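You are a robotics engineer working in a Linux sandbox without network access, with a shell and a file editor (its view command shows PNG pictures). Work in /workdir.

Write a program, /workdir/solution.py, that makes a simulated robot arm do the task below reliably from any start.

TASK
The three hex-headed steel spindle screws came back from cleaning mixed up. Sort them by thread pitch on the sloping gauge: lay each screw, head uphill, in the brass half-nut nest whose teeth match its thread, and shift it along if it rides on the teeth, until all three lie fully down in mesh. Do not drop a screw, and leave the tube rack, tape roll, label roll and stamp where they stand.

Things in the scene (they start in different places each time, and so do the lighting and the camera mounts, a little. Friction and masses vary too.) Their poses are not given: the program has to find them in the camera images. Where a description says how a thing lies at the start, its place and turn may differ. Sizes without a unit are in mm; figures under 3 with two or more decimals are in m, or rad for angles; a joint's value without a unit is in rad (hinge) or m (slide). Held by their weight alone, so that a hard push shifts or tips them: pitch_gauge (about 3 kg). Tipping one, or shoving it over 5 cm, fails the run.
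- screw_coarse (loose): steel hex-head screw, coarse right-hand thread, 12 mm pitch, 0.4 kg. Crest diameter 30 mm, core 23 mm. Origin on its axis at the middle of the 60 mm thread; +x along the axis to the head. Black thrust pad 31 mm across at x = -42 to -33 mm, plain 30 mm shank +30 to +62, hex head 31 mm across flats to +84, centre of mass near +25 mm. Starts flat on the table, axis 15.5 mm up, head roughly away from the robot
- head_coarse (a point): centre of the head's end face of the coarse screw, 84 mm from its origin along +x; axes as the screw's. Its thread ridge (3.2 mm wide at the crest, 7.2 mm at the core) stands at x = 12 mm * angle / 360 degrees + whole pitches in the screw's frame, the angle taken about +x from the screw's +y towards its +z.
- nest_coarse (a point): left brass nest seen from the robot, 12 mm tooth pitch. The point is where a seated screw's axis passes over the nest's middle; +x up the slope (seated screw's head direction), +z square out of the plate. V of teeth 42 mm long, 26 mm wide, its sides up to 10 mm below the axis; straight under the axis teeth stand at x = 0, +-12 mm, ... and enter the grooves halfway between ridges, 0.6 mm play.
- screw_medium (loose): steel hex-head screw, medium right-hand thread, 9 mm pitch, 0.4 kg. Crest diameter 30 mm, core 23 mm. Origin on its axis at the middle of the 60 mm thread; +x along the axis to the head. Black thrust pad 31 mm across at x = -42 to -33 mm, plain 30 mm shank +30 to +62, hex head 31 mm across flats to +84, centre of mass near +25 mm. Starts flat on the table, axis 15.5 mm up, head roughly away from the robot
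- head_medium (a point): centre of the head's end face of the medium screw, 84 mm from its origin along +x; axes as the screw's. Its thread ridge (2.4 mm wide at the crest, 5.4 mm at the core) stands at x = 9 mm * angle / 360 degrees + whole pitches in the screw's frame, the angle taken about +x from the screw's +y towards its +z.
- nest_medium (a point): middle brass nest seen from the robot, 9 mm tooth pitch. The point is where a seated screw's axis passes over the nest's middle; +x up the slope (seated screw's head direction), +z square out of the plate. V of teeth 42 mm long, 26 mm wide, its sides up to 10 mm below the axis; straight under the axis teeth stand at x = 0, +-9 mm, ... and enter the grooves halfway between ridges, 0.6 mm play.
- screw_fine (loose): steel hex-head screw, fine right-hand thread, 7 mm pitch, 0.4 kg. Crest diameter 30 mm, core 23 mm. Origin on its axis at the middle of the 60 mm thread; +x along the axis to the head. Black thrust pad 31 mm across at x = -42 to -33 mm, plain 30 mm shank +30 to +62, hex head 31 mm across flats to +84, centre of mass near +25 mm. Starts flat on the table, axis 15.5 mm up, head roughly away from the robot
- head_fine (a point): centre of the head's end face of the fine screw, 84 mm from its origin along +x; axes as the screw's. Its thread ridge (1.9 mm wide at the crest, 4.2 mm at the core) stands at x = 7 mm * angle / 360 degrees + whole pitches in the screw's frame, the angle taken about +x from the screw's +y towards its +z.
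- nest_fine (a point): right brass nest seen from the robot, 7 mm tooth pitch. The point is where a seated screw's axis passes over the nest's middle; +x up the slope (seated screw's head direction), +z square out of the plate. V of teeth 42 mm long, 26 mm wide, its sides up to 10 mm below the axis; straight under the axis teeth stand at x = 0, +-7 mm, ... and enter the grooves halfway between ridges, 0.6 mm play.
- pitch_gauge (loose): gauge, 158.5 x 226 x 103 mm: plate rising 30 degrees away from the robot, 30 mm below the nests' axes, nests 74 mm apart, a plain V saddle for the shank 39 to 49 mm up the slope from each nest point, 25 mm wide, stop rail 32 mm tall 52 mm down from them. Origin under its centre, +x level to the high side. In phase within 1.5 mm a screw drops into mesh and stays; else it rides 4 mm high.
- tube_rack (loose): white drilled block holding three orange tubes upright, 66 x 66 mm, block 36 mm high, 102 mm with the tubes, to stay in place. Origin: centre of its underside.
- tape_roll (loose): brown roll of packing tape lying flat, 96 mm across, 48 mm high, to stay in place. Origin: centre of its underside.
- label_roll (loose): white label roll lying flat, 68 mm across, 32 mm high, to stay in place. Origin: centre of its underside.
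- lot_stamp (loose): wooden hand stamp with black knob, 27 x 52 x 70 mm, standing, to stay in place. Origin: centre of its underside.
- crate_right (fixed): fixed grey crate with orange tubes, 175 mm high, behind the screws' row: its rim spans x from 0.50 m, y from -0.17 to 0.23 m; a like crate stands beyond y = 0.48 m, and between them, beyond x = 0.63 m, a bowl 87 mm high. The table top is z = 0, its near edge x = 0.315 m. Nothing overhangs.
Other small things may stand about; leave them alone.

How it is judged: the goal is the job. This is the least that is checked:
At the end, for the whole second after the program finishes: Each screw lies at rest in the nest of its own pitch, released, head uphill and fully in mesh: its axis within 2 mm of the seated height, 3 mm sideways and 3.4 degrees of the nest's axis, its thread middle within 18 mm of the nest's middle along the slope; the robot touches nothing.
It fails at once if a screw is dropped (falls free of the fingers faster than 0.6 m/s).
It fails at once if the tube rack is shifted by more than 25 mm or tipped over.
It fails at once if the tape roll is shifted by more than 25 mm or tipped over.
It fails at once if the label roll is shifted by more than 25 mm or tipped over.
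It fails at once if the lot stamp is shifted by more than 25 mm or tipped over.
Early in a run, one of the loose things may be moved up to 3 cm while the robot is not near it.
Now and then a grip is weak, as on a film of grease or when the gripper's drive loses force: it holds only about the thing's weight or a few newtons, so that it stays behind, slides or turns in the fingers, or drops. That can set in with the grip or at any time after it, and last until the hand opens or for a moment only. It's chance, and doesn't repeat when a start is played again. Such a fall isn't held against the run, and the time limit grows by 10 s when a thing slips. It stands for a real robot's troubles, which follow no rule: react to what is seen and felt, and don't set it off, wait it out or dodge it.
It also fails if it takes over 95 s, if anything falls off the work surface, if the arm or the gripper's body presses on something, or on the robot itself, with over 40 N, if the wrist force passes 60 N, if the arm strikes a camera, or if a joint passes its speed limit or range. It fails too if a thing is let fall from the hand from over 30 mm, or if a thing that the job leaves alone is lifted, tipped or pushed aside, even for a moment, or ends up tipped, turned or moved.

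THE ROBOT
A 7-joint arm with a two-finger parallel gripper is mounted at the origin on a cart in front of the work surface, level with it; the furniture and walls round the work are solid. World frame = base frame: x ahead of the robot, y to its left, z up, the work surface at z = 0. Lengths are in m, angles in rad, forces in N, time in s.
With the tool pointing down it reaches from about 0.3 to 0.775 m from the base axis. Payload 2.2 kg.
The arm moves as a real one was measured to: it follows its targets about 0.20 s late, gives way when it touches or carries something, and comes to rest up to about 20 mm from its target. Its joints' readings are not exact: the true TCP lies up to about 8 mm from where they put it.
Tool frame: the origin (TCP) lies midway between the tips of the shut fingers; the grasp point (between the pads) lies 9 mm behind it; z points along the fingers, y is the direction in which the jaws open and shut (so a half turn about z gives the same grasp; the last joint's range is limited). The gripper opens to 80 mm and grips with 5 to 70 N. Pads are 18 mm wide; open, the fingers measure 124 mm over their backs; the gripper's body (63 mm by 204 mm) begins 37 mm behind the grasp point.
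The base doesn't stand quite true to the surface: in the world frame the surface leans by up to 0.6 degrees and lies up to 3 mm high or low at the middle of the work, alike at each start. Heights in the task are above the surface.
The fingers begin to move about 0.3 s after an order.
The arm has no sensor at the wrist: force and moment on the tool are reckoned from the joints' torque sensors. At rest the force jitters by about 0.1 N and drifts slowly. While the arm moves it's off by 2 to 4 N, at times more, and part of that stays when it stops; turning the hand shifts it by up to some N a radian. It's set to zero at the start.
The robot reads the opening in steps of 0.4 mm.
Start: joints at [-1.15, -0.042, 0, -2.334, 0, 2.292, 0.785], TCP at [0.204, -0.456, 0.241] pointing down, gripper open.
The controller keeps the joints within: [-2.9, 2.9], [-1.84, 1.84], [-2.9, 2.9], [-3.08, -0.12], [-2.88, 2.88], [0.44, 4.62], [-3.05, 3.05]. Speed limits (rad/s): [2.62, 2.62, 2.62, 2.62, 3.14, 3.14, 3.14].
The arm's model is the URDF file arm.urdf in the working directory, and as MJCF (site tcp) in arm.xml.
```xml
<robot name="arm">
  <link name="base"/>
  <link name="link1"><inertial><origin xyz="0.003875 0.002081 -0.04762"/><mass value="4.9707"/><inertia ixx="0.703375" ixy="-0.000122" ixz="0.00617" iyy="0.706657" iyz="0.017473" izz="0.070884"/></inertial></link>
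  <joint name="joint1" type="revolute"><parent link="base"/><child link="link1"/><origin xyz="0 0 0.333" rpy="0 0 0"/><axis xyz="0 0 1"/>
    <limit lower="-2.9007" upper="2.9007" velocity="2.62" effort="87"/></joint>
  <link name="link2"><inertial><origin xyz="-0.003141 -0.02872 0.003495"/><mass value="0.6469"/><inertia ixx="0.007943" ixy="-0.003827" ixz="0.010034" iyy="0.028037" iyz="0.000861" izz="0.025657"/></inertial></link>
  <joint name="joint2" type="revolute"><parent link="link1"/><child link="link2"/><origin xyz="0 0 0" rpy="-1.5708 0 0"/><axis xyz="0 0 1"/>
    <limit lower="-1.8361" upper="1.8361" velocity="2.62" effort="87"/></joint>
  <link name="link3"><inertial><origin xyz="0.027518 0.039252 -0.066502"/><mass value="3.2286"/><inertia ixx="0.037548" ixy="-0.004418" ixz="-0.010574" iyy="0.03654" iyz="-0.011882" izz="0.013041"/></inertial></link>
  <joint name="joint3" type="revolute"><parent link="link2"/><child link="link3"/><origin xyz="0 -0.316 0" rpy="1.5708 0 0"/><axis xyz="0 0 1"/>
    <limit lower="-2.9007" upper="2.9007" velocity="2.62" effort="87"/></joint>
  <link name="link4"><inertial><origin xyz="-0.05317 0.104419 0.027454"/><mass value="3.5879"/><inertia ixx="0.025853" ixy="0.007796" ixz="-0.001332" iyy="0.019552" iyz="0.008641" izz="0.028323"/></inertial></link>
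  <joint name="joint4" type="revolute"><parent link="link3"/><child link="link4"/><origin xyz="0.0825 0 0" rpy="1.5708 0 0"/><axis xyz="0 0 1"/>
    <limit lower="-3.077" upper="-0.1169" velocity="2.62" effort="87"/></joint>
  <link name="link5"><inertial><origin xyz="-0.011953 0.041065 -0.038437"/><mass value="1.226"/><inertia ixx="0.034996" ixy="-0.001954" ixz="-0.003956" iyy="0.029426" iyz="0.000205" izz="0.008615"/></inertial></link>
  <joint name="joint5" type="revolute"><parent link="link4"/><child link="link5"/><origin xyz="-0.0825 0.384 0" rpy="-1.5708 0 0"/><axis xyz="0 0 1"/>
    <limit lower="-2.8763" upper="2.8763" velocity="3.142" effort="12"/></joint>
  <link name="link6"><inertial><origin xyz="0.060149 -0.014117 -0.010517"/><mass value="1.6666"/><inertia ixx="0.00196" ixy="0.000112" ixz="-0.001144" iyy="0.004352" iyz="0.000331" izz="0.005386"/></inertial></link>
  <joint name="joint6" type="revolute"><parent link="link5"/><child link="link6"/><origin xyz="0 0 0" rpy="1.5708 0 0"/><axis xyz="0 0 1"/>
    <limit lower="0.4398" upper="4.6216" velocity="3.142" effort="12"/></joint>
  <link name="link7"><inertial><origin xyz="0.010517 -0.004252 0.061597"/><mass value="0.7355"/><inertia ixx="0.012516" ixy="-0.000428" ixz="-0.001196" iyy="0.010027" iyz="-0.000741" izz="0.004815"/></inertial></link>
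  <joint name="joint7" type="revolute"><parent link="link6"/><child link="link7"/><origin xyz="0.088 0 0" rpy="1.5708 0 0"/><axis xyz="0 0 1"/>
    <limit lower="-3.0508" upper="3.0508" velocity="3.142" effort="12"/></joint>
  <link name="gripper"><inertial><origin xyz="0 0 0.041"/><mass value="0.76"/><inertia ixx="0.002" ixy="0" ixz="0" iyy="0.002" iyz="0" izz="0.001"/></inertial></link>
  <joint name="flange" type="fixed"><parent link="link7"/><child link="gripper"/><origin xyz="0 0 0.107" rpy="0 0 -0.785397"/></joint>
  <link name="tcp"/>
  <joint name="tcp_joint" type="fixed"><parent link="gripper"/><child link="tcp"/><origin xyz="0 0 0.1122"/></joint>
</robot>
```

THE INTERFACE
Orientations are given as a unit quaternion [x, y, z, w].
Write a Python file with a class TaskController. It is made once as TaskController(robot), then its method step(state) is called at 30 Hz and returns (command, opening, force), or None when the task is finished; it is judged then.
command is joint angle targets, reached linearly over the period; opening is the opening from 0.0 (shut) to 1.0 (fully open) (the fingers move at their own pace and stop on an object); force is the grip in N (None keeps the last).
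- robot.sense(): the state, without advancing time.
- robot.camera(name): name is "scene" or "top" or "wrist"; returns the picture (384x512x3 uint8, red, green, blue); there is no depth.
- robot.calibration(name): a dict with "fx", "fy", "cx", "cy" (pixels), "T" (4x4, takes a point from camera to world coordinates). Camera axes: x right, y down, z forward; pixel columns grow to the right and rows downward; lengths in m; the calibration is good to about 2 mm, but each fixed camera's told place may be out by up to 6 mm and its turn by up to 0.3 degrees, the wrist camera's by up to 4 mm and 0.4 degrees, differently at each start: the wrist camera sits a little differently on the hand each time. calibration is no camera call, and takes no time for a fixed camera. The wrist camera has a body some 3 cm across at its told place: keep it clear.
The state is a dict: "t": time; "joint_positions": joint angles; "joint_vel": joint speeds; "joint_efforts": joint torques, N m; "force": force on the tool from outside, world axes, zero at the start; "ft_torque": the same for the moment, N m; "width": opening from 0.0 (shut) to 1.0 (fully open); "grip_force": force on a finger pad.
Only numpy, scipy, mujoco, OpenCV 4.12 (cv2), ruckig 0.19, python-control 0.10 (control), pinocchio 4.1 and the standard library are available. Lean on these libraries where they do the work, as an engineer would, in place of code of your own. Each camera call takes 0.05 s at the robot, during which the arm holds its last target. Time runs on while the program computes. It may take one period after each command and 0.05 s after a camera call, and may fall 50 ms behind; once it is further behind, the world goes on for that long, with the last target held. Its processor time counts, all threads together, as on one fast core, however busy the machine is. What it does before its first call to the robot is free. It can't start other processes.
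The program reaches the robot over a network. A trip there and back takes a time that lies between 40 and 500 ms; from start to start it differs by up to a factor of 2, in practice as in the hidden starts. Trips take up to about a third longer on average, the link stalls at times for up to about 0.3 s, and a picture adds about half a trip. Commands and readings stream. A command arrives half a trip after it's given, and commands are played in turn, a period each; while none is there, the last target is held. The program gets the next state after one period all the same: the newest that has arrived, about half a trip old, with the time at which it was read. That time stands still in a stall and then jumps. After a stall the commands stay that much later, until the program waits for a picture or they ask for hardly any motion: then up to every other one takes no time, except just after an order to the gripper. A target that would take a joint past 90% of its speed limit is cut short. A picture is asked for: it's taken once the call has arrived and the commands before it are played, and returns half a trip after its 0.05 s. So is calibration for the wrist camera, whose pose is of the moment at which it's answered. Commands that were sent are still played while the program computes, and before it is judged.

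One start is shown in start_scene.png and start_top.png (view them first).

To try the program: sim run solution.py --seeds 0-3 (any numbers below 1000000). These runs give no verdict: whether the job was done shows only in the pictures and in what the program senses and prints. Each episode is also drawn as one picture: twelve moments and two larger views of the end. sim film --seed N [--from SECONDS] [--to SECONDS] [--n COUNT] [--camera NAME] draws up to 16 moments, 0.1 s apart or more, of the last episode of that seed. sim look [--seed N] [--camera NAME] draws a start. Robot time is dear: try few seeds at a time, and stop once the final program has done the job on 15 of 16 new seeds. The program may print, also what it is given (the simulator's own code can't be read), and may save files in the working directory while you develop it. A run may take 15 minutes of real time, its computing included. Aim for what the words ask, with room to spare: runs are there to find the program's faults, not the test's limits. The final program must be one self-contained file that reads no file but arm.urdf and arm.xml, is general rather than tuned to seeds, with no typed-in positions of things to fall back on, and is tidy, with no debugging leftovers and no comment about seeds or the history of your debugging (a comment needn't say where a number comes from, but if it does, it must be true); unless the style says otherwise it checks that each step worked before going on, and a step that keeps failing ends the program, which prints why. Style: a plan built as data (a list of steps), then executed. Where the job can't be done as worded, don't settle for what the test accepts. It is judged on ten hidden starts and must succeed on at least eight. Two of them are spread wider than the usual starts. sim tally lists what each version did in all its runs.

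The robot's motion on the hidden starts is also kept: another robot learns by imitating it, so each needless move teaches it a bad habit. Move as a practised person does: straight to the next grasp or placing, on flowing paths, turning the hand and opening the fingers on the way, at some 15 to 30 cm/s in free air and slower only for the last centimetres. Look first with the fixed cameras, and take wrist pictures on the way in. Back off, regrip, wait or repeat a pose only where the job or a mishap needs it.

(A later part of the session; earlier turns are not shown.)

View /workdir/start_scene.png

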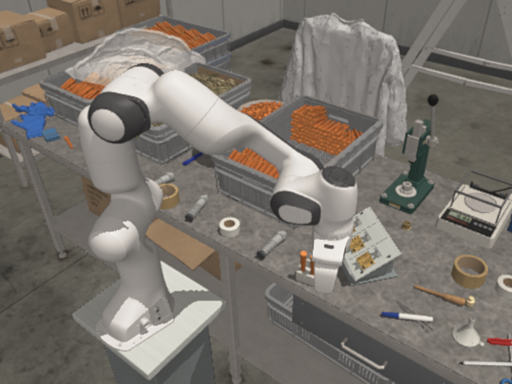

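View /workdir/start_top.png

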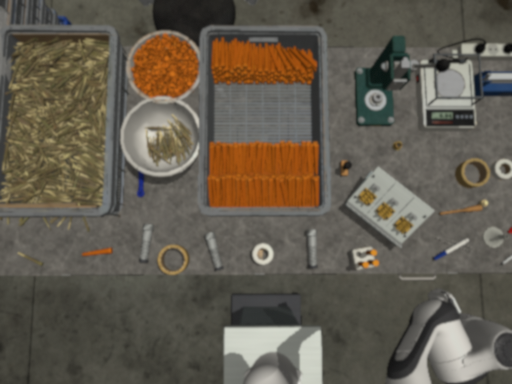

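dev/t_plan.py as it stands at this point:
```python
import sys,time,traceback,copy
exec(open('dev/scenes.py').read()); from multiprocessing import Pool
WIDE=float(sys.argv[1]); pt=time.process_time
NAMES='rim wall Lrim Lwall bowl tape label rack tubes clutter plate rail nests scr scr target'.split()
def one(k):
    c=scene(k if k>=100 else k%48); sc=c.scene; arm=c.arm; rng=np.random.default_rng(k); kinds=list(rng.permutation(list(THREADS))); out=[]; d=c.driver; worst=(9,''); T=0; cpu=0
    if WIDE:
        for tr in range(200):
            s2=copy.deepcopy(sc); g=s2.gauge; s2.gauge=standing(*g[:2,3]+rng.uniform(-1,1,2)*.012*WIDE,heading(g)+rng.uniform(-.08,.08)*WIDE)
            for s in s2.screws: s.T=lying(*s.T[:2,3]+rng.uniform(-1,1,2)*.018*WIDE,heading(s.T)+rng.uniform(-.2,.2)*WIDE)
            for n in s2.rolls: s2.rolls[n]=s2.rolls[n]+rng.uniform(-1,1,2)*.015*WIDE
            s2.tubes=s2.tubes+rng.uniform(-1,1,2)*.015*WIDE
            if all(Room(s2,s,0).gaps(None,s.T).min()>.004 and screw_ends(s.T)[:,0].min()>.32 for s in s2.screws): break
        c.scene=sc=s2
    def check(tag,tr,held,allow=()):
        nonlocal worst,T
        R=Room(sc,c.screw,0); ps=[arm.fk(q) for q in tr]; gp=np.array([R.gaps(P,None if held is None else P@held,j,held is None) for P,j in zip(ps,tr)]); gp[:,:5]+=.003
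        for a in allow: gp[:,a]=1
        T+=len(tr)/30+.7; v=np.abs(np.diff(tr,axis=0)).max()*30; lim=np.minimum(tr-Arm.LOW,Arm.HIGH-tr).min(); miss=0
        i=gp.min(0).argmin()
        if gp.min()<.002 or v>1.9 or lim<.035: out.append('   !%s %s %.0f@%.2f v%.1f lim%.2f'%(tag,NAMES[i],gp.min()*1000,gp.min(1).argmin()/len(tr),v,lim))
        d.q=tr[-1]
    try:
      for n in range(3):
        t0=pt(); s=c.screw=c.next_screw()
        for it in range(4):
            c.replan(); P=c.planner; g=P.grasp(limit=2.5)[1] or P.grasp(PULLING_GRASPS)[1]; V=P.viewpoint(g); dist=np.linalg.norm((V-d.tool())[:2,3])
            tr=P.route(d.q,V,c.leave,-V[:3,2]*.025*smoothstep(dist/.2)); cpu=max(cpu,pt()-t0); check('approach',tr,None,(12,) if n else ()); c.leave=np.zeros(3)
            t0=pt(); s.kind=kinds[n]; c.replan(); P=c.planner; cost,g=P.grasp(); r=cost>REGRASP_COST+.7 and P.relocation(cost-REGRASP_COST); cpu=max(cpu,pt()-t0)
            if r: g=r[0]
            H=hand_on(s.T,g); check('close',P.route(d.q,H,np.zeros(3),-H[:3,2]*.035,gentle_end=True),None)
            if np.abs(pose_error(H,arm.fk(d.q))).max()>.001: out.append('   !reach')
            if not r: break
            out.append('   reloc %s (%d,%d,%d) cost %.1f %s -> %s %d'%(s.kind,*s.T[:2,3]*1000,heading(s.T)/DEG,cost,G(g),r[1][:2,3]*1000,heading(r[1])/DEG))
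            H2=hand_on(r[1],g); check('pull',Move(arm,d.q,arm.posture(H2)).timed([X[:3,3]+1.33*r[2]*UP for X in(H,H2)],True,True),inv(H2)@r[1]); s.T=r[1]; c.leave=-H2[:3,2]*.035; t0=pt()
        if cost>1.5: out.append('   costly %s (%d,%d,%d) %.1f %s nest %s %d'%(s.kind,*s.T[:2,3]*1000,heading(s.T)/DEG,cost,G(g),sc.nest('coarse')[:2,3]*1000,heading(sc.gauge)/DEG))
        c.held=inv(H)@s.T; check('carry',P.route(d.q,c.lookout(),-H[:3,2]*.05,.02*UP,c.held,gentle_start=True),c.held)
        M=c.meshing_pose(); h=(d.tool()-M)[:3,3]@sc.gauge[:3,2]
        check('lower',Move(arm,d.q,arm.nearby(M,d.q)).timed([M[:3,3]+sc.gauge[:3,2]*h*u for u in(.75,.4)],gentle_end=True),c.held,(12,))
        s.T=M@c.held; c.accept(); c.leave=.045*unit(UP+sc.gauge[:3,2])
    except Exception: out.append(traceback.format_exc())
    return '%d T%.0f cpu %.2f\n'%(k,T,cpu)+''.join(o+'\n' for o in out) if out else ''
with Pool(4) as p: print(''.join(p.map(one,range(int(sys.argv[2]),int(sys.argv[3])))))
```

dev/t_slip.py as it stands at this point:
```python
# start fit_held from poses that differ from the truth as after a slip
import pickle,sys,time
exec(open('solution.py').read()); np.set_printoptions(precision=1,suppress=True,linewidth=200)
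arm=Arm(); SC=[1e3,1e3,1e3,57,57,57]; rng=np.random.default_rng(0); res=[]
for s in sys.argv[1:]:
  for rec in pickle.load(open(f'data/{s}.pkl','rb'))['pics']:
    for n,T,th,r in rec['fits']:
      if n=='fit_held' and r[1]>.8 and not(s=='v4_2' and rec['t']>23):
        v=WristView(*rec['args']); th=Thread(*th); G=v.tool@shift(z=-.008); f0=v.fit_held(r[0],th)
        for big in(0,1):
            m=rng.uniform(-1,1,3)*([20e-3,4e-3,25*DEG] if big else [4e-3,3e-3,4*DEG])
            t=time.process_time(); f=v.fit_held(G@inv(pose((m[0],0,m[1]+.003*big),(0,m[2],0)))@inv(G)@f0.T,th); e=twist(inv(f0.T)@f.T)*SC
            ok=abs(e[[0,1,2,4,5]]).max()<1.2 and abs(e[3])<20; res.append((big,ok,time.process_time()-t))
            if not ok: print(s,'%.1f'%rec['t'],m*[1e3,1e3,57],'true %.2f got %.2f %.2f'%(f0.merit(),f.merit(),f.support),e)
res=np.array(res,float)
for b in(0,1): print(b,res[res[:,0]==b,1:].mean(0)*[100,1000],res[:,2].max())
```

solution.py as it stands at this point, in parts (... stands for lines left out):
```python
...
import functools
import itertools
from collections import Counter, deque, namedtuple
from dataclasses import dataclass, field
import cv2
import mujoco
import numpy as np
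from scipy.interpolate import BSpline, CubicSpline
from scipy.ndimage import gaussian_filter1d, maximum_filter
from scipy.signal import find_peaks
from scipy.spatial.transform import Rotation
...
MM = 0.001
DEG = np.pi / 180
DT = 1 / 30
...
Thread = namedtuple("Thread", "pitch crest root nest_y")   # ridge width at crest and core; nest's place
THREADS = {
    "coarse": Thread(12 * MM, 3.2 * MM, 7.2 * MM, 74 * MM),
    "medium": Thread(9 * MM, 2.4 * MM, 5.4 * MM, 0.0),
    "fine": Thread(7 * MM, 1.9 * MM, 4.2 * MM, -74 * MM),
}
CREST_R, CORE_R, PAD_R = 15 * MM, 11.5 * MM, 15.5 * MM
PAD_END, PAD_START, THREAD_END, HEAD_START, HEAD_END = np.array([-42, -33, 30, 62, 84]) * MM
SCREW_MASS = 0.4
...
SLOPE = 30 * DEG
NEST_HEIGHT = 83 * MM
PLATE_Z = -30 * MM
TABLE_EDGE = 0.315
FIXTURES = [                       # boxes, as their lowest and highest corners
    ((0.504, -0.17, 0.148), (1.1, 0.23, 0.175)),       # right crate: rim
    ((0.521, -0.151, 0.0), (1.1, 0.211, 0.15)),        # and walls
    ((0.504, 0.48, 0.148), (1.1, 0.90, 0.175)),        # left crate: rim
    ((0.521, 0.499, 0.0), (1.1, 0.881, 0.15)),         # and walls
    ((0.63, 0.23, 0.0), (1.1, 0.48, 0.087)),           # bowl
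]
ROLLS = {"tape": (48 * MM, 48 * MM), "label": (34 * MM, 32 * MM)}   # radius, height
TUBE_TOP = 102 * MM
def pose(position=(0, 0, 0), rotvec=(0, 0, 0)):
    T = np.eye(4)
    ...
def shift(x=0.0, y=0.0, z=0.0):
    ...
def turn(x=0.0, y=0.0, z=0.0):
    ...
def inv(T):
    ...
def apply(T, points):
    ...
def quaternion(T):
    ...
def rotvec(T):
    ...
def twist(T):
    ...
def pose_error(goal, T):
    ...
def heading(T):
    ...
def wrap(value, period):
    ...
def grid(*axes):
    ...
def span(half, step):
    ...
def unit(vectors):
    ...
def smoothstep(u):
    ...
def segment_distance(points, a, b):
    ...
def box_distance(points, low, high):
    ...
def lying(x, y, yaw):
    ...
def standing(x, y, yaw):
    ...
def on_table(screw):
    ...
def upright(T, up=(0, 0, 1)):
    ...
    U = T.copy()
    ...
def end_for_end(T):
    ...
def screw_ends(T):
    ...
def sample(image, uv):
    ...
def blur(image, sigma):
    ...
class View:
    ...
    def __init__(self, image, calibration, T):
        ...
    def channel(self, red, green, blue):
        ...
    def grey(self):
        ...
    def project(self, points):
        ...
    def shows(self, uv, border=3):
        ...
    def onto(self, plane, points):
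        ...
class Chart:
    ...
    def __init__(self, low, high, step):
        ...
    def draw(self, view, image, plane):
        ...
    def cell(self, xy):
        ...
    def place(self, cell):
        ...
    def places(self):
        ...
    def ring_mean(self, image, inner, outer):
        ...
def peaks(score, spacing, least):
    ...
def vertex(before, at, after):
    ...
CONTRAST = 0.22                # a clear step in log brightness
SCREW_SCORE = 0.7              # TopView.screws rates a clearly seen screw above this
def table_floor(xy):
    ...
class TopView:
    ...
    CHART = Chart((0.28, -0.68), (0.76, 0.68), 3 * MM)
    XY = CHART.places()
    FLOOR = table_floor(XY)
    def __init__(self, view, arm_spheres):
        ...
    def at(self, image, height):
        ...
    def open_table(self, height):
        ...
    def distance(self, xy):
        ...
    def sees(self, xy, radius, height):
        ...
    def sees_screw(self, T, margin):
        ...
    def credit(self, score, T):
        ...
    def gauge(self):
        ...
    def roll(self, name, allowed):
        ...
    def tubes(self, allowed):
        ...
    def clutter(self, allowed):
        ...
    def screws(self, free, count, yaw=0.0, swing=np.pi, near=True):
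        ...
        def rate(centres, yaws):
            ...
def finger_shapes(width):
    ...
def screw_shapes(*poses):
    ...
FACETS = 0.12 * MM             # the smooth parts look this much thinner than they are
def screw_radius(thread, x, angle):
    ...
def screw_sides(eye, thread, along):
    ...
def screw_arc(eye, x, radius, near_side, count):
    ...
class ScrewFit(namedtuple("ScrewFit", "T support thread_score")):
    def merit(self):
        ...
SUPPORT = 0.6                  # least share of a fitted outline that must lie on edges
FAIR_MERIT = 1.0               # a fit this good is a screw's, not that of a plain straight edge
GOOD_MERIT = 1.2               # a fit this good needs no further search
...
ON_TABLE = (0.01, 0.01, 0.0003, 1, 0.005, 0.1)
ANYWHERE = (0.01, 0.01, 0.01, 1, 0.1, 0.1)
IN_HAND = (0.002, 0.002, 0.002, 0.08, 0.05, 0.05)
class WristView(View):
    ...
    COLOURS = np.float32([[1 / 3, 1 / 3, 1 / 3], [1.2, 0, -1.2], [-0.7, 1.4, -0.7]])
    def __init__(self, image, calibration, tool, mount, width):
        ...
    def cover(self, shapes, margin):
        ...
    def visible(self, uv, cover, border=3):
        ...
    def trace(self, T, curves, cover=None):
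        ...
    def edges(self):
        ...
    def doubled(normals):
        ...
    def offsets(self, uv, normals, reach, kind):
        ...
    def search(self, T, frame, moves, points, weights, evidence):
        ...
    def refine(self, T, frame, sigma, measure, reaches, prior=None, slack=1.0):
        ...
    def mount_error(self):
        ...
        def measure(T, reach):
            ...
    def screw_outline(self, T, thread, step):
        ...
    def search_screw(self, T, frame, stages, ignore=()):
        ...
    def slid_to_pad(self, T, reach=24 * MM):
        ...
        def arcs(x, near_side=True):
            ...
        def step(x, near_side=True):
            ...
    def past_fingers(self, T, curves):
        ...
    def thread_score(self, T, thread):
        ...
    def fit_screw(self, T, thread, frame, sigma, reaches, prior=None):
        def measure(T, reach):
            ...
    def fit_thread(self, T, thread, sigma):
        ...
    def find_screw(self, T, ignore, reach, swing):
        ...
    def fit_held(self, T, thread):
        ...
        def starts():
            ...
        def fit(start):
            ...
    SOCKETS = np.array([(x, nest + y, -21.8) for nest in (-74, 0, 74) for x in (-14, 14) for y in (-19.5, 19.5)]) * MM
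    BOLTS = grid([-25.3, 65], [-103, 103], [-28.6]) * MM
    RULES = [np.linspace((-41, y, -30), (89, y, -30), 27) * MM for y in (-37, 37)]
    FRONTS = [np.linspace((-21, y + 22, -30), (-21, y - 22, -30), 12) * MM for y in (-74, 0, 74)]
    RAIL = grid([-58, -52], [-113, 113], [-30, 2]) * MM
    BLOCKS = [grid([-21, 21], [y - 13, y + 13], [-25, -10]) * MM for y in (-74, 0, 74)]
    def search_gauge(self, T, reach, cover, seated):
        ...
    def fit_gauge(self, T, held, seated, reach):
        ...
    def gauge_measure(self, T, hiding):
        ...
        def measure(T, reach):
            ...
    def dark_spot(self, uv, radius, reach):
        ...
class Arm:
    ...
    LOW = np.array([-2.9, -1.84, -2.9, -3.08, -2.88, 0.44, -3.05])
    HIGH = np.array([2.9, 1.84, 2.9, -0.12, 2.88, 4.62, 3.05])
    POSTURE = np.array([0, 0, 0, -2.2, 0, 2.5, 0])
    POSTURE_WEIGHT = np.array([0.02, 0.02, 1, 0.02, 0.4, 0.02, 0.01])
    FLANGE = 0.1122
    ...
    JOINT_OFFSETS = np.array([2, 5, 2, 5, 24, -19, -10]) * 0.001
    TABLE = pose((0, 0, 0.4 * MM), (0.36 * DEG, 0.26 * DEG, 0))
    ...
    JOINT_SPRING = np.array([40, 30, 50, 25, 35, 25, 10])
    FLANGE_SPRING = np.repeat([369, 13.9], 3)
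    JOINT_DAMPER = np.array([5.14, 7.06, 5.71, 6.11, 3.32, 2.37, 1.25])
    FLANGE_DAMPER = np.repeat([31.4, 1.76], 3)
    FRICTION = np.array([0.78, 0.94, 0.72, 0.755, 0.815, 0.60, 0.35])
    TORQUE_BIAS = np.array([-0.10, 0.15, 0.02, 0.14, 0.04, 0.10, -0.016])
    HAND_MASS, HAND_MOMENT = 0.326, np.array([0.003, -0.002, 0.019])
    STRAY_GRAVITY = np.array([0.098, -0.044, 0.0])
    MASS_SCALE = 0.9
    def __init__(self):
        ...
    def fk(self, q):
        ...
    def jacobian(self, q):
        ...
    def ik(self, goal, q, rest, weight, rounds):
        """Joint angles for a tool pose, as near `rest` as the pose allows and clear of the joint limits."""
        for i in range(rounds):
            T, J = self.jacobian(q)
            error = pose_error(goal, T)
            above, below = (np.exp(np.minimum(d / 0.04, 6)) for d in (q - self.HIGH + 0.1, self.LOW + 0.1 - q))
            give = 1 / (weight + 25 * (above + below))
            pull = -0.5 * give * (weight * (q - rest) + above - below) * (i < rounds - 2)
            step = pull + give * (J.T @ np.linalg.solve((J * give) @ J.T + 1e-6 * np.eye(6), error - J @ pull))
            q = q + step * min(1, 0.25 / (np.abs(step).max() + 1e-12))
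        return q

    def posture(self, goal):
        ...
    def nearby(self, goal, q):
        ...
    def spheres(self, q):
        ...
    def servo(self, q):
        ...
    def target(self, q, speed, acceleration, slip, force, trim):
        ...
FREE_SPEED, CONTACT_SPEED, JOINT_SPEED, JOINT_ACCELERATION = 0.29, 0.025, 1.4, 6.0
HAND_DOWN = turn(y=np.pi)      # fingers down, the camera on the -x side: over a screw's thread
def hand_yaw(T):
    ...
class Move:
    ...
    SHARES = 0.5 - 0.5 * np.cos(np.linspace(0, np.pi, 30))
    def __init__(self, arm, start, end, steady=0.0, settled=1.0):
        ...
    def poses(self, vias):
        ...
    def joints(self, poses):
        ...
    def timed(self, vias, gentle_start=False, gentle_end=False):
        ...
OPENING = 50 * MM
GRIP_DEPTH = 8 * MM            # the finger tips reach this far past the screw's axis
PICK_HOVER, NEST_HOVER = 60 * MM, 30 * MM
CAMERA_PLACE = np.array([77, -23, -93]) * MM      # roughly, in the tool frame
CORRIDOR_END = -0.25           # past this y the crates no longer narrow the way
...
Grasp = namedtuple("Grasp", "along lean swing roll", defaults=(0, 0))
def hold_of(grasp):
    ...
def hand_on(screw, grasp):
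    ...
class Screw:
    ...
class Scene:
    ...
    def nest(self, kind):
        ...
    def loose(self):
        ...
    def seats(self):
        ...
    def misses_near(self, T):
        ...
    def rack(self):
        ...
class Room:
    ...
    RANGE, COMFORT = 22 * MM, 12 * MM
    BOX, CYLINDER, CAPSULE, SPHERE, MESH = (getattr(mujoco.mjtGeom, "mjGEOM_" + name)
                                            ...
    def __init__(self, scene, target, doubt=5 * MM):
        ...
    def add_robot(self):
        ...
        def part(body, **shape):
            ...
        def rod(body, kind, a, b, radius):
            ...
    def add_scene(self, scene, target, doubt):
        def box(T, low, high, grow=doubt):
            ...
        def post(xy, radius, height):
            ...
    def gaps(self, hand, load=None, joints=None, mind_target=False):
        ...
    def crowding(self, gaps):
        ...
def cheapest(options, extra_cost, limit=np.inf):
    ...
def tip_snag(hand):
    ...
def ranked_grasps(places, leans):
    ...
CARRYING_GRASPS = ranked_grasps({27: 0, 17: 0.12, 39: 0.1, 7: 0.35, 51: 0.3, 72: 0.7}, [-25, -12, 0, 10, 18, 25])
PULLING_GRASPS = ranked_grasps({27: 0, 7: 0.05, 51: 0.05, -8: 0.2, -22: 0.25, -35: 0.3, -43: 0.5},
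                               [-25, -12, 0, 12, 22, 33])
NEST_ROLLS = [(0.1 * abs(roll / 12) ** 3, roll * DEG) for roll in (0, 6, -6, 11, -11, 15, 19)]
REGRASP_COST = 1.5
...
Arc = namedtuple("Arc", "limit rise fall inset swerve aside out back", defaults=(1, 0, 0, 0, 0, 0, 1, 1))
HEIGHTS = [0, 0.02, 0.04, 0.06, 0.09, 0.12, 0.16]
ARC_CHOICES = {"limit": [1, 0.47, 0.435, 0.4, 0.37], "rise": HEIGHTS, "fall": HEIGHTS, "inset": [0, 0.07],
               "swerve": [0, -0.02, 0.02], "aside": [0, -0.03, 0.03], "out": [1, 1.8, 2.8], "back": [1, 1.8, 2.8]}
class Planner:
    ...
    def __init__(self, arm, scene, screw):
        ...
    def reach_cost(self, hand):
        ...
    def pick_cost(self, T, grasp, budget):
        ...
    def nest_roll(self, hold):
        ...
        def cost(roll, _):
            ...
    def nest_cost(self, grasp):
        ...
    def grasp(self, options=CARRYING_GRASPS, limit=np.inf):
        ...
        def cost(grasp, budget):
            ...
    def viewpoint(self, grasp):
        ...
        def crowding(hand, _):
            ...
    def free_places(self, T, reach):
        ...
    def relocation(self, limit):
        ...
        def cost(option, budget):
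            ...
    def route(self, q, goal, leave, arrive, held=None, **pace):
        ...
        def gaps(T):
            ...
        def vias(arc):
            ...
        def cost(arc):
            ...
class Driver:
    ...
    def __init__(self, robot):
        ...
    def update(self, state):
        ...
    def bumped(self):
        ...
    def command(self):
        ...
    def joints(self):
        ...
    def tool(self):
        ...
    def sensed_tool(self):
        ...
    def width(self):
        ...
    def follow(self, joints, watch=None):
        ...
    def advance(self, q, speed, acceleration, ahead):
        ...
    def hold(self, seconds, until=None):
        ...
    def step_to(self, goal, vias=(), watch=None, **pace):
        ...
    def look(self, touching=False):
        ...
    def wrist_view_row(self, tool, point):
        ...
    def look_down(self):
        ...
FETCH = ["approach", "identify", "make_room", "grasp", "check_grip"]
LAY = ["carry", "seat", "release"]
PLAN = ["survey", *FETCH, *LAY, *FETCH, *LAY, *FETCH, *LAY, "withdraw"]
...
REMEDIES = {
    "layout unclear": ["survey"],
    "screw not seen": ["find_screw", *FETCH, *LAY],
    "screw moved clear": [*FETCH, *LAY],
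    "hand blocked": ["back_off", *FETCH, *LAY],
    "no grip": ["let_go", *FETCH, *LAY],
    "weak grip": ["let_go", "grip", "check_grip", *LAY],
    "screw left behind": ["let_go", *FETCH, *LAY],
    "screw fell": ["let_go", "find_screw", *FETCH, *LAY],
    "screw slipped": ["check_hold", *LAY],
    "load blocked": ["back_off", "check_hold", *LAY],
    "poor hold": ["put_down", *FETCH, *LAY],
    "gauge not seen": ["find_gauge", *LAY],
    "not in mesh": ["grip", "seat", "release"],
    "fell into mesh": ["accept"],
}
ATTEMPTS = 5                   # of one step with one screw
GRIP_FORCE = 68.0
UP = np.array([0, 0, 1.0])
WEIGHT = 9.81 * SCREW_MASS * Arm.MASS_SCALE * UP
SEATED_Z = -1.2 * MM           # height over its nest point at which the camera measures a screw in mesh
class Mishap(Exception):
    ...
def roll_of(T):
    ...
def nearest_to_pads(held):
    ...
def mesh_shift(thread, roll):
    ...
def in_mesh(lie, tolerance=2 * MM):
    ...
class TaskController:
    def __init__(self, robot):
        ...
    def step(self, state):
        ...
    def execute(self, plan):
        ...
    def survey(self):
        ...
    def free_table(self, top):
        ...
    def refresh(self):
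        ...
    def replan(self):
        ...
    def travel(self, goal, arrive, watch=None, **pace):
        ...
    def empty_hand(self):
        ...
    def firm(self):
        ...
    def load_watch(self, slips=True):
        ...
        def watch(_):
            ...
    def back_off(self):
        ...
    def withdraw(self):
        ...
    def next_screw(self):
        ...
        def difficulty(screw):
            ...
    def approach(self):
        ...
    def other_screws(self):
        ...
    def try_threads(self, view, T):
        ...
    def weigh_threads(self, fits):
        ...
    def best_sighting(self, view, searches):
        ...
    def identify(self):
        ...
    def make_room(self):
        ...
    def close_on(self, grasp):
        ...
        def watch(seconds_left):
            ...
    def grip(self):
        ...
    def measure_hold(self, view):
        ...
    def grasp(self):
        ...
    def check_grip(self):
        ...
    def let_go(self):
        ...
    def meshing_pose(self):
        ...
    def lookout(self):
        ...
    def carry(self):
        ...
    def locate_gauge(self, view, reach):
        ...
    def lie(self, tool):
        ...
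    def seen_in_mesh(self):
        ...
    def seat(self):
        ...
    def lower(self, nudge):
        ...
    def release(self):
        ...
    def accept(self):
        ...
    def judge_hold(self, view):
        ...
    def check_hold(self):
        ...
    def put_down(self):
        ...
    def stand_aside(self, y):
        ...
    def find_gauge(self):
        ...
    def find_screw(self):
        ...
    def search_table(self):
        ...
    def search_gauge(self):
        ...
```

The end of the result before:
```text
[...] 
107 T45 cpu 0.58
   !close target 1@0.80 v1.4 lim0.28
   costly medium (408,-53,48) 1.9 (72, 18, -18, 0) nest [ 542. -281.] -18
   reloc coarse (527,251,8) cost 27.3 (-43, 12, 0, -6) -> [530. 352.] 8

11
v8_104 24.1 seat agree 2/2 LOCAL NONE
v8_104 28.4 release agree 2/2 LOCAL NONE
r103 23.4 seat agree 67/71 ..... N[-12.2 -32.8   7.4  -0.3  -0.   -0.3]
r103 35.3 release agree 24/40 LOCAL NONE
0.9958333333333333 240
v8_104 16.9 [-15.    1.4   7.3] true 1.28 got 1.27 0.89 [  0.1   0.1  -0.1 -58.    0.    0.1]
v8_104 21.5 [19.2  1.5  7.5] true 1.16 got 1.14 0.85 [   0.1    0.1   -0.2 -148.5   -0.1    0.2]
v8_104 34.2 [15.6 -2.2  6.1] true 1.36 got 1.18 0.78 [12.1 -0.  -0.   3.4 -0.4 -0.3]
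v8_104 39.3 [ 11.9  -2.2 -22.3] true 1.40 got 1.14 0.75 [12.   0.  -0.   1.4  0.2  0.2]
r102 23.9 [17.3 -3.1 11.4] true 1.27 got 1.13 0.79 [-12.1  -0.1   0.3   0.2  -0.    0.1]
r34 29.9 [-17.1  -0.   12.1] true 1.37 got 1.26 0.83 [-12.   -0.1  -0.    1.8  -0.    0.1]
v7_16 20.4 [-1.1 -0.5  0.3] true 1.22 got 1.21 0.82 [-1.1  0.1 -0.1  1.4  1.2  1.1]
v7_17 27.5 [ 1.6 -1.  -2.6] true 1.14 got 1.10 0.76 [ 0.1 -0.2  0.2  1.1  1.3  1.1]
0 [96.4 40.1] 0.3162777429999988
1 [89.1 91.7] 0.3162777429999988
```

```bash
cd /workdir && export OMP_NUM_THREADS=1; sed -e 's/^with Pool.*//' -e "s/^        d.q=tr\[-1\]/        d.q=tr[-1]\n        if gp.min()<-.002 and tag!='pull': print(tag); [print(j,ps[j][:3,3]*1000,'z',ps[j][:3,2],'y',ps[j][:3,1],'%.0f hand %.0f'%(gp[j,i]*1000,R.gaps(ps[j])[i]*1000+3),tr[j]) for j in range(0,len(tr),3)]/" dev/t_plan.py > dev/t_plan1.py; echo "np.set_printoptions(precision=2,suppress=True)
for k in sys.argv[2:]: print(one(int(k)))" >> dev/t_plan1.py; python3 dev/t_plan1.py 0 212 206; sed "s/open('solution.py')/open('dev\/sol_v8.py')/" dev/t_slip.py > /tmp/ts.py; python3 /tmp/ts.py v8_104 r102 r103 r34 v7_16 v7_17
```

```text
close
0 [413.54 -94.83  91.33] z [ 0.14  0.1  -0.98] y [-0.59  0.81 -0.  ] 22 hand 22 [ 1.25 -1.1  -1.76 -2.58 -1.45  2.23 -2.38]
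3 [413.53 -94.83  91.33] z [ 0.14  0.1  -0.98] y [-0.59  0.81 -0.  ] 22 hand 22 [ 1.25 -1.1  -1.76 -2.58 -1.45  2.23 -2.38]
6 [413.33 -94.82  91.14] z [ 0.14  0.1  -0.98] y [-0.59  0.81 -0.  ] 23 hand 23 [ 1.25 -1.1  -1.76 -2.58 -1.45  2.24 -2.37]
9 [411.96 -94.74  89.8 ] z [ 0.15  0.09 -0.98] y [-0.58  0.81 -0.02] 25 hand 25 [ 1.24 -1.08 -1.76 -2.59 -1.47  2.26 -2.35]
12 [409.47 -94.58  87.15] z [ 0.18  0.07 -0.98] y [-0.57  0.82 -0.05] 25 hand 25 [ 1.24 -1.04 -1.78 -2.61 -1.51  2.31 -2.31]
15 [406.55 -94.37  83.64] z [ 0.22  0.03 -0.97] y [-0.55  0.83 -0.1 ] 25 hand 25 [ 1.25 -0.99 -1.8  -2.64 -1.59  2.38 -2.22]
18 [403.52 -94.03  79.06] z [ 0.26 -0.03 -0.97] y [-0.53  0.83 -0.17] 25 hand 25 [ 1.27 -0.92 -1.82 -2.66 -1.7   2.42 -2.11]
21 [401.35 -93.85  74.25] z [ 0.28 -0.1  -0.95] y [-0.53  0.82 -0.24] 25 hand 25 [ 1.31 -0.86 -1.84 -2.67 -1.8   2.44 -1.99]
24 [400.78 -94.52  71.1 ] z [ 0.29 -0.15 -0.94] y [-0.53  0.8  -0.29] 25 hand 25 [ 1.36 -0.78 -1.86 -2.67 -1.84  2.46 -1.92]
27 [401.96 -96.1   69.76] z [ 0.28 -0.19 -0.94] y [-0.54  0.78 -0.32] 25 hand 25 [ 1.42 -0.7  -1.88 -2.66 -1.84  2.48 -1.89]
30 [403.66 -97.3   69.32] z [ 0.27 -0.22 -0.94] y [-0.55  0.76 -0.34] 25 hand 25 [ 1.47 -0.65 -1.9  -2.65 -1.81  2.5  -1.89]
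33 [405.96 -96.66  65.69] z [ 0.25 -0.22 -0.94] y [-0.57  0.75 -0.33] 25 hand 25 [ 1.5  -0.65 -1.92 -2.64 -1.79  2.49 -1.91]
36 [407.16 -94.83  60.31] z [ 0.23 -0.22 -0.95] y [-0.59  0.75 -0.32] 25 hand 25 [ 1.53 -0.67 -1.94 -2.62 -1.76  2.46 -1.95]
39 [406.4  -95.04  61.31] z [ 0.21 -0.21 -0.95] y [-0.59  0.75 -0.3 ] 25 hand 25 [ 1.54 -0.64 -1.95 -2.62 -1.71  2.49 -1.98]
42 [406.35 -97.27  67.13] z [ 0.21 -0.2  -0.96] y [-0.59  0.76 -0.29] 25 hand 25 [ 1.54 -0.59 -1.96 -2.62 -1.66  2.54 -2.  ]
45 [408.72 -98.52  68.49] z [ 0.2  -0.2  -0.96] y [-0.59  0.76 -0.28] 25 hand 25 [ 1.56 -0.56 -1.97 -2.62 -1.62  2.57 -2.02]
48 [412.26 -97.11  60.8 ] z [ 0.18 -0.2  -0.96] y [-0.6   0.75 -0.27] 25 hand 25 [ 1.6  -0.6  -2.   -2.6  -1.63  2.53 -2.04]
51 [414.82 -92.93  44.56] z [ 0.15 -0.21 -0.97] y [-0.63  0.73 -0.26] 20 hand 20 [ 1.65 -0.68 -2.03 -2.56 -1.65  2.45 -2.06]
54 [415.41 -87.94  27.62] z [ 0.12 -0.22 -0.97] y [-0.66  0.71 -0.24] 16 hand 16 [ 1.69 -0.77 -2.05 -2.54 -1.68  2.36 -2.08]
57 [415.3  -84.34  17.25] z [ 0.1  -0.22 -0.97] y [-0.68  0.7  -0.23] 12 hand 12 [ 1.7  -0.84 -2.05 -2.52 -1.7   2.29 -2.1 ]
60 [416.03 -83.98  17.31] z [ 0.09 -0.22 -0.97] y [-0.68  0.7  -0.22] 11 hand 11 [ 1.67 -0.89 -2.02 -2.51 -1.7   2.24 -2.12]
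63 [417.99 -88.29  29.17] z [ 0.09 -0.2  -0.98] y [-0.66  0.72 -0.21] 10 hand 10 [ 1.6  -0.91 -1.97 -2.52 -1.68  2.22 -2.14]
66 [419.95 -98.01  52.44] z [ 0.12 -0.17 -0.98] y [-0.63  0.75 -0.21] 12 hand 12 [ 1.5  -0.91 -1.89 -2.55 -1.64  2.23 -2.16]
69 [ 419.29 -112.52   84.82] z [ 0.16 -0.15 -0.98] y [-0.58  0.79 -0.21] 18 hand 18 [ 1.36 -0.87 -1.79 -2.58 -1.58  2.28 -2.19]
72 [ 413.52 -129.07  120.53] z [ 0.21 -0.13 -0.97] y [-0.52  0.83 -0.22] 25 hand 25 [ 1.2  -0.81 -1.66 -2.63 -1.5   2.35 -2.21]
75 [ 402.25 -144.11  151.85] z [ 0.25 -0.13 -0.96] y [-0.46  0.86 -0.24] 25 hand 25 [ 1.01 -0.74 -1.53 -2.68 -1.41  2.44 -2.24]
78 [ 386.93 -155.69  172.62] z [ 0.28 -0.14 -0.95] y [-0.39  0.89 -0.25] 25 hand 25 [ 0.81 -0.65 -1.38 -2.74 -1.31  2.54 -2.27]
81 [ 369.19 -163.99  179.56] z [ 0.28 -0.15 -0.95] y [-0.33  0.91 -0.25] 25 hand 25 [ 0.61 -0.55 -1.23 -2.8  -1.21  2.65 -2.3 ]
84 [ 349.76 -170.11  172.55] z [ 0.27 -0.16 -0.95] y [-0.27  0.93 -0.24] 25 hand 25 [ 0.4  -0.44 -1.07 -2.86 -1.1   2.77 -2.34]
87 [ 328.62 -174.68  154.29] z [ 0.24 -0.16 -0.96] y [-0.21  0.95 -0.21] 25 hand 25 [ 0.21 -0.33 -0.92 -2.91 -1.    2.88 -2.37]
90 [ 306.12 -177.28  129.19] z [ 0.2  -0.15 -0.97] y [-0.15  0.97 -0.18] 25 hand 25 [ 0.02 -0.22 -0.77 -2.96 -0.89  2.99 -2.41]
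93 [ 284.15 -177.07  102.04] z [ 0.16 -0.12 -0.98] y [-0.09  0.99 -0.14] 25 hand 25 [-0.14 -0.11 -0.63 -2.99 -0.79  3.08 -2.45]
96 [ 266.34 -173.9    76.84] z [ 0.13 -0.1  -0.99] y [-0.05  0.99 -0.1 ] 25 hand 25 [-0.27 -0.01 -0.5  -3.02 -0.7   3.17 -2.49]
99 [ 257.39 -168.84   56.28] z [ 0.1  -0.07 -0.99] y [-0.04  1.   -0.08] 25 hand 25 [-0.36  0.08 -0.4  -3.02 -0.62  3.22 -2.53]
102 [ 259.85 -163.01   40.62] z [ 0.08 -0.06 -0.99] y [-0.06  1.   -0.06] 25 hand 25 [-0.4   0.15 -0.31 -3.   -0.55  3.25 -2.58]
105 [ 274.48 -156.25   29.43] z [ 0.07 -0.05 -1.  ] y [-0.13  0.99 -0.06] 25 hand 25 [-0.39  0.21 -0.26 -2.96 -0.5   3.26 -2.62]
108 [ 301.39 -146.92   23.  ] z [ 0.06 -0.06 -1.  ] y [-0.24  0.97 -0.07] 25 hand 25 [-0.34  0.26 -0.22 -2.9  -0.47  3.23 -2.67]
111 [ 339.02 -132.33   22.39] z [ 0.06 -0.08 -1.  ] y [-0.37  0.92 -0.09] 25 hand 25 [-0.24  0.29 -0.2  -2.82 -0.45  3.19 -2.73]
114 [ 382.2  -110.61   28.24] z [ 0.07 -0.1  -0.99] y [-0.51  0.85 -0.13] 25 hand 25 [-0.13  0.3  -0.21 -2.73 -0.44  3.12 -2.78]
117 [418.94 -86.38  37.3 ] z [ 0.09 -0.13 -0.99] y [-0.61  0.77 -0.15] 13 hand 13 [-0.03  0.31 -0.21 -2.65 -0.43  3.06 -2.82]
120 [435.93 -72.87  41.8 ] z [ 0.09 -0.13 -0.99] y [-0.66  0.74 -0.16] -8 hand -8 [ 0.    0.32 -0.2  -2.62 -0.42  3.03 -2.85]
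123 [431.2  -77.42  38.62] z [ 0.09 -0.12 -0.99] y [-0.64  0.75 -0.15] -2 hand -2 [-0.04  0.32 -0.16 -2.62 -0.4   3.03 -2.86]
126 [413.75 -91.82  31.18] z [ 0.07 -0.1  -0.99] y [-0.59  0.8  -0.12] 18 hand 18 [-0.13  0.32 -0.12 -2.65 -0.38  3.05 -2.86]
129 [409.44 -95.48  27.5 ] z [ 0.06 -0.09 -0.99] y [-0.57  0.81 -0.11] 23 hand 23 [-0.17  0.33 -0.1  -2.66 -0.36  3.06 -2.87]
132 [415.86 -91.36  25.83] z [ 0.06 -0.09 -0.99] y [-0.59  0.8  -0.11] 16 hand 16 [-0.15  0.34 -0.1  -2.64 -0.36  3.05 -2.87]
135 [415.59 -92.59  19.76] z [ 0.06 -0.09 -0.99] y [-0.58  0.8  -0.11] 17 hand 17 [-0.15  0.36 -0.1  -2.63 -0.37  3.07 -2.87]
138 [416.33 -93.04  13.34] z [ 0.06 -0.09 -0.99] y [-0.58  0.8  -0.11] 20 hand 20 [-0.15  0.39 -0.11 -2.62 -0.37  3.08 -2.87]
141 [416.6  -93.33   9.86] z [ 0.06 -0.08 -0.99] y [-0.58  0.8  -0.11] 23 hand 23 [-0.15  0.4  -0.11 -2.62 -0.37  3.09 -2.87]
144 [416.71 -93.47   8.27] z [ 0.06 -0.08 -0.99] y [-0.58  0.8  -0.1 ] 24 hand 24 [-0.15  0.41 -0.11 -2.62 -0.37  3.09 -2.87]
147 [416.75 -93.52   7.67] z [ 0.06 -0.08 -0.99] y [-0.58  0.8  -0.1 ] 25 hand 25 [-0.15  0.41 -0.11 -2.62 -0.37  3.09 -2.87]
150 [416.76 -93.53   7.55] z [ 0.06 -0.08 -0.99] y [-0.58  0.8  -0.1 ] 25 hand 25 [-0.15  0.41 -0.11 -2.62 -0.37  3.09 -2.87]
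153 [416.76 -93.53   7.54] z [ 0.06 -0.08 -0.99] y [-0.58  0.8  -0.1 ] 25 hand 25 [-0.15  0.41 -0.11 -2.61 -0.37  3.09 -2.87]
212 T38 cpu 0.22
   !close rim -9@0.79 v2.0 lim0.06
   costly coarse (505,298,4) 1.9 (7, 10, -18, -6) nest [ 537.05 -287.28] -17

approach
0 [489.83 374.21   8.22] z [ 0.34 -0.24 -0.91] y [ 0.37  0.92 -0.1 ] 13 hand 13 [ 0.97  0.72 -0.27 -1.96 -0.56  2.69 -0.72]
3 [489.82 374.22   8.25] z [ 0.34 -0.24 -0.91] y [ 0.37  0.92 -0.1 ] 13 hand 13 [ 0.97  0.72 -0.27 -1.96 -0.56  2.69 -0.72]
6 [489.34 374.54   9.48] z [ 0.34 -0.24 -0.91] y [ 0.37  0.92 -0.1 ] 13 hand 13 [ 0.97  0.72 -0.27 -1.96 -0.56  2.69 -0.72]
9 [486.95 375.9   14.94] z [ 0.34 -0.24 -0.91] y [ 0.37  0.92 -0.1 ] 13 hand 13 [ 0.97  0.7  -0.27 -1.97 -0.56  2.68 -0.72]
12 [481.29 378.07  24.67] z [ 0.34 -0.24 -0.91] y [ 0.37  0.92 -0.1 ] 15 hand 15 [ 0.98  0.67 -0.27 -1.99 -0.56  2.67 -0.72]
15 [472.77 379.6   34.28] z [ 0.33 -0.24 -0.91] y [ 0.37  0.92 -0.11] 17 hand 17 [ 0.99  0.64 -0.26 -2.01 -0.55  2.65 -0.73]
18 [454.61 379.01  45.45] z [ 0.28 -0.24 -0.93] y [ 0.36  0.92 -0.13] 23 hand 23 [ 0.98  0.59 -0.23 -2.05 -0.49  2.6  -0.8 ]
21 [441.54 374.74  54.71] z [ 0.22 -0.24 -0.94] y [ 0.34  0.93 -0.16] 25 hand 25 [ 0.95  0.54 -0.19 -2.08 -0.42  2.56 -0.89]
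24 [449.12 371.49  60.86] z [ 0.18 -0.23 -0.96] y [ 0.32  0.93 -0.17] 19 hand 19 [ 0.9   0.54 -0.16 -2.05 -0.36  2.52 -0.99]
27 [463.36 369.78  64.03] z [ 0.12 -0.21 -0.97] y [ 0.29  0.94 -0.17] 1 hand 1 [ 0.83  0.55 -0.12 -2.   -0.27  2.48 -1.13]
30 [477.73 368.64  66.14] z [ 0.05 -0.18 -0.98] y [ 0.25  0.95 -0.16] -6 hand -6 [ 0.77  0.57 -0.08 -1.94 -0.18  2.43 -1.27]
33 [492.15 367.75  67.74] z [-0.01 -0.13 -0.99] y [ 0.21  0.97 -0.13] -5 hand -5 [ 0.7   0.6  -0.04 -1.88 -0.09  2.39 -1.41]
36 [507.16 366.98  69.05] z [-0.07 -0.07 -0.99] y [ 0.17  0.98 -0.09] -1 hand -1 [ 0.63  0.63 -0.01 -1.82 -0.01  2.35 -1.55]
39 [523.66 366.25  70.08] z [-0.13 -0.01 -0.99] y [ 0.13  0.99 -0.02] 8 hand 8 [ 0.57  0.67  0.03 -1.75  0.07  2.3  -1.69]
42 [542.87 365.57  70.56] z [-0.18  0.06 -0.98] y [0.09 0.99 0.05] 15 hand 15 [ 0.51  0.71  0.06 -1.67  0.15  2.26 -1.82]
45 [558.99 365.12  69.81] z [-0.2   0.11 -0.97] y [0.07 0.99 0.1 ] 19 hand 19 [ 0.47  0.75  0.08 -1.6   0.19  2.22 -1.9 ]
48 [565.65 365.09  68.15] z [-0.2   0.12 -0.97] y [0.07 0.99 0.1 ] 20 hand 20 [ 0.46  0.77  0.08 -1.57  0.2   2.21 -1.91]
51 [567.4  365.24  66.41] z [-0.2   0.12 -0.97] y [0.07 0.99 0.1 ] 20 hand 20 [ 0.46  0.78  0.08 -1.57  0.19  2.21 -1.91]
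54 [567.39 365.27  66.08] z [-0.2   0.12 -0.97] y [0.07 0.99 0.1 ] 20 hand 20 [ 0.46  0.78  0.08 -1.57  0.19  2.21 -1.91]
57 [567.36 365.28  66.08] z [-0.2   0.12 -0.97] y [0.07 0.99 0.1 ] 20 hand 20 [ 0.46  0.78  0.08 -1.57  0.19  2.21 -1.91]
206 T41 cpu 0.64
   !close wall 1@0.98 v1.4 lim0.71
   reloc coarse (557,273,18) cost 38.1 (-43, 22, -18, -6) -> [530.   373.16] -3
   !pull bowl -12@0.12 v1.4 lim0.82
   !approach Lrim -6@0.52 v1.4 lim1.00

v8_104 16.9 [-15.    1.4   7.3] true 1.28 got 1.27 0.89 [  0.1   0.1  -0.1 -58.    0.    0.1]
v8_104 21.5 [19.2  1.5  7.5] true 1.16 got 1.14 0.85 [   0.1    0.1   -0.2 -148.5   -0.1    0.2]
v8_104 34.2 [15.6 -2.2  6.1] true 1.36 got 1.18 0.78 [12.1 -0.  -0.   3.4 -0.4 -0.3]
v8_104 39.3 [ 11.9  -2.2 -22.3] true 1.40 got 1.14 0.75 [12.   0.  -0.   1.4  0.2  0.2]
r102 23.9 [17.3 -3.1 11.4] true 1.27 got 1.13 0.79 [-12.1  -0.1   0.3   0.2  -0.    0.1]
r34 29.9 [-17.1  -0.   12.1] true 1.37 got 1.26 0.83 [-12.   -0.1  -0.    1.8  -0.    0.1]
v7_16 20.4 [-1.1 -0.5  0.3] true 1.22 got 1.21 0.82 [-1.1  0.1 -0.1  1.4  1.2  1.1]
v7_17 27.5 [ 1.6 -1.  -2.6] true 1.14 got 1.10 0.76 [ 0.1 -0.2  0.2  1.1  1.3  1.1]
0 [96.4 34.9] 0.25409580600000004
1 [89.1 79.9] 0.25409580600000004
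```

```bash
cd /workdir && cat > dev/t_ik.py <<'EOF'
import sys,time
src=open('solution.py').read()
for a,b in zip(sys.argv[1::2],sys.argv[2::2]): assert a in src; src=src.replace(a,b)
exec(src); np.set_printoptions(precision=2,suppress=True,linewidth=200)
arm=Arm(); rng=np.random.default_rng(0); R=[]; U=rng.uniform; t0=time.process_time()
for i in range(3000):
    g=Grasp(U(-.04,.07),U(-25,30)*DEG,U(-18,18)*DEG,U(-6,6)*DEG)
    if i%3: y=U(-.22,.48); T=lying(U(.36,.45 if y<.23 else .6),y,U(-55,55)*DEG); H=hand_on(T,g)@shift(z=-U(0,.15)*(i%2))
    else: H=shift(z=U(0,.08))@standing(U(.46,.56),U(-.4,-.3),U(-45,-8)*DEG)@shift(y=U(-.074,.074))@turn(x=U(-11,19)*DEG)@hold_of(g._replace(along=U(0,.07),lean=U(-25,25)*DEG))
    q=arm.posture(H); e=np.abs(pose_error(H,arm.fk(q))).max(); q2=arm.posture(H@pose(U(-.004,.004,3),U(-.02,.02,3)))
    R.append((i%3==0,e,np.abs(q2-q).max(),abs(q[2]),np.minimum(q-Arm.LOW,Arm.HIGH-q).min(),q[6],(np.arctan2(H[1,3],H[0,3])-hand_yaw(H))/DEG-135,*q))
R=np.array(R); print('ms',(time.process_time()-t0)/6)
for n in(0,1):
    r=R[R[:,0]==n]; print('nest' if n else 'table','missed %.3f jump>.2 %.3f >.5 %.3f |q3|>1 %.3f >1.5 %.3f lim<.06 %.3f q7>1.5 %.3f'%((r[:,1]>.001).mean(),(r[:,2]>.2).mean(),(r[:,2]>.5).mean(),(r[:,3]>1).mean(),(r[:,3]>1.5).mean(),(r[:,4]<.06).mean(),(r[:,5]>1.5).mean()))
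    for lo in range(-240,-150,12):
        b=r[(r[:,6]>=lo)&(r[:,6]<lo+12)]
        if len(b): print('   ',lo,len(b),'miss %.2f jump %.2f q3 mean %.2f max %.2f lim %.2f'%((b[:,1]>.001).mean(),(b[:,2]>.2).mean(),b[:,3].mean(),b[:,3].max(),b[:,4].min()))
EOF
export OMP_NUM_THREADS=1; python3 dev/t_ik.py > /tmp/a0 & python3 dev/t_ik.py "give = 1 / (weight + 25" "give = 1 / (weight + 0.5 + 25" > /tmp/a1 & python3 dev/t_ik.py "give = 1 / (weight + 25" "give = 1 / (weight + 2 + 25" > /tmp/a2 & wait; tail -n 30 /tmp/a0 /tmp/a1 /tmp/a2
```

```text
==> /tmp/a0 <==
ms 1.1402396971666666
table missed 0.009 jump>.2 0.015 >.5 0.010 |q3|>1 0.040 >1.5 0.035 lim<.06 0.009 q7>1.5 0.035
    -204 8 miss 0.00 jump 0.25 q3 mean 1.22 max 3.13 lim -0.23
    -192 74 miss 0.00 jump 0.04 q3 mean 0.89 max 2.88 lim 0.01
    -180 90 miss 0.00 jump 0.03 q3 mean 0.69 max 2.82 lim 0.02
    -168 159 miss 0.01 jump 0.01 q3 mean 0.36 max 2.77 lim -0.05
    -156 163 miss 0.01 jump 0.02 q3 mean 0.16 max 2.71 lim -0.10
nest missed 0.000 jump>.2 0.007 >.5 0.002 |q3|>1 0.026 >1.5 0.000 lim<.06 0.000 q7>1.5 0.000
    -192 3 miss 0.00 jump 0.00 q3 mean 0.95 max 1.16 lim 0.09
    -180 67 miss 0.00 jump 0.00 q3 mean 0.80 max 1.23 lim 0.09
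    -168 170 miss 0.00 jump 0.01 q3 mean 0.52 max 1.08 lim 0.10
    -156 273 miss 0.00 jump 0.00 q3 mean 0.29 max 1.01 lim 0.11

==> /tmp/a1 <==
ms 1.1568457001666668
table missed 0.009 jump>.2 0.011 >.5 0.006 |q3|>1 0.037 >1.5 0.033 lim<.06 0.009 q7>1.5 0.035
    -204 8 miss 0.00 jump 0.12 q3 mean 1.23 max 3.13 lim -0.23
    -192 74 miss 0.00 jump 0.01 q3 mean 0.88 max 2.90 lim -0.00
    -180 90 miss 0.00 jump 0.03 q3 mean 0.66 max 2.82 lim 0.02
    -168 159 miss 0.01 jump 0.01 q3 mean 0.36 max 2.77 lim -0.05
    -156 163 miss 0.01 jump 0.02 q3 mean 0.14 max 2.21 lim -0.10
nest missed 0.000 jump>.2 0.000 >.5 0.000 |q3|>1 0.026 >1.5 0.000 lim<.06 0.000 q7>1.5 0.000
    -192 3 miss 0.00 jump 0.00 q3 mean 0.95 max 1.16 lim 0.09
    -180 67 miss 0.00 jump 0.00 q3 mean 0.80 max 1.23 lim 0.09
    -168 170 miss 0.00 jump 0.00 q3 mean 0.54 max 1.08 lim 0.10
    -156 273 miss 0.00 jump 0.00 q3 mean 0.30 max 1.01 lim 0.11

==> /tmp/a2 <==
ms 1.147054309
table missed 0.009 jump>.2 0.013 >.5 0.008 |q3|>1 0.035 >1.5 0.030 lim<.06 0.011 q7>1.5 0.035
    -204 8 miss 0.00 jump 0.12 q3 mean 1.07 max 3.13 lim -0.23
    -192 74 miss 0.00 jump 0.03 q3 mean 0.83 max 2.90 lim -0.03
    -180 90 miss 0.00 jump 0.04 q3 mean 0.58 max 2.82 lim -0.12
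    -168 159 miss 0.01 jump 0.01 q3 mean 0.33 max 2.77 lim -0.05
    -156 163 miss 0.01 jump 0.02 q3 mean 0.16 max 2.21 lim -0.10
nest missed 0.000 jump>.2 0.000 >.5 0.000 |q3|>1 0.028 >1.5 0.000 lim<.06 0.000 q7>1.5 0.000
    -192 3 miss 0.00 jump 0.00 q3 mean 0.95 max 1.16 lim 0.09
    -180 67 miss 0.00 jump 0.00 q3 mean 0.81 max 1.23 lim 0.09
    -168 170 miss 0.00 jump 0.00 q3 mean 0.56 max 1.08 lim 0.10
    -156 273 miss 0.00 jump 0.00 q3 mean 0.35 max 1.01 lim 0.11
```

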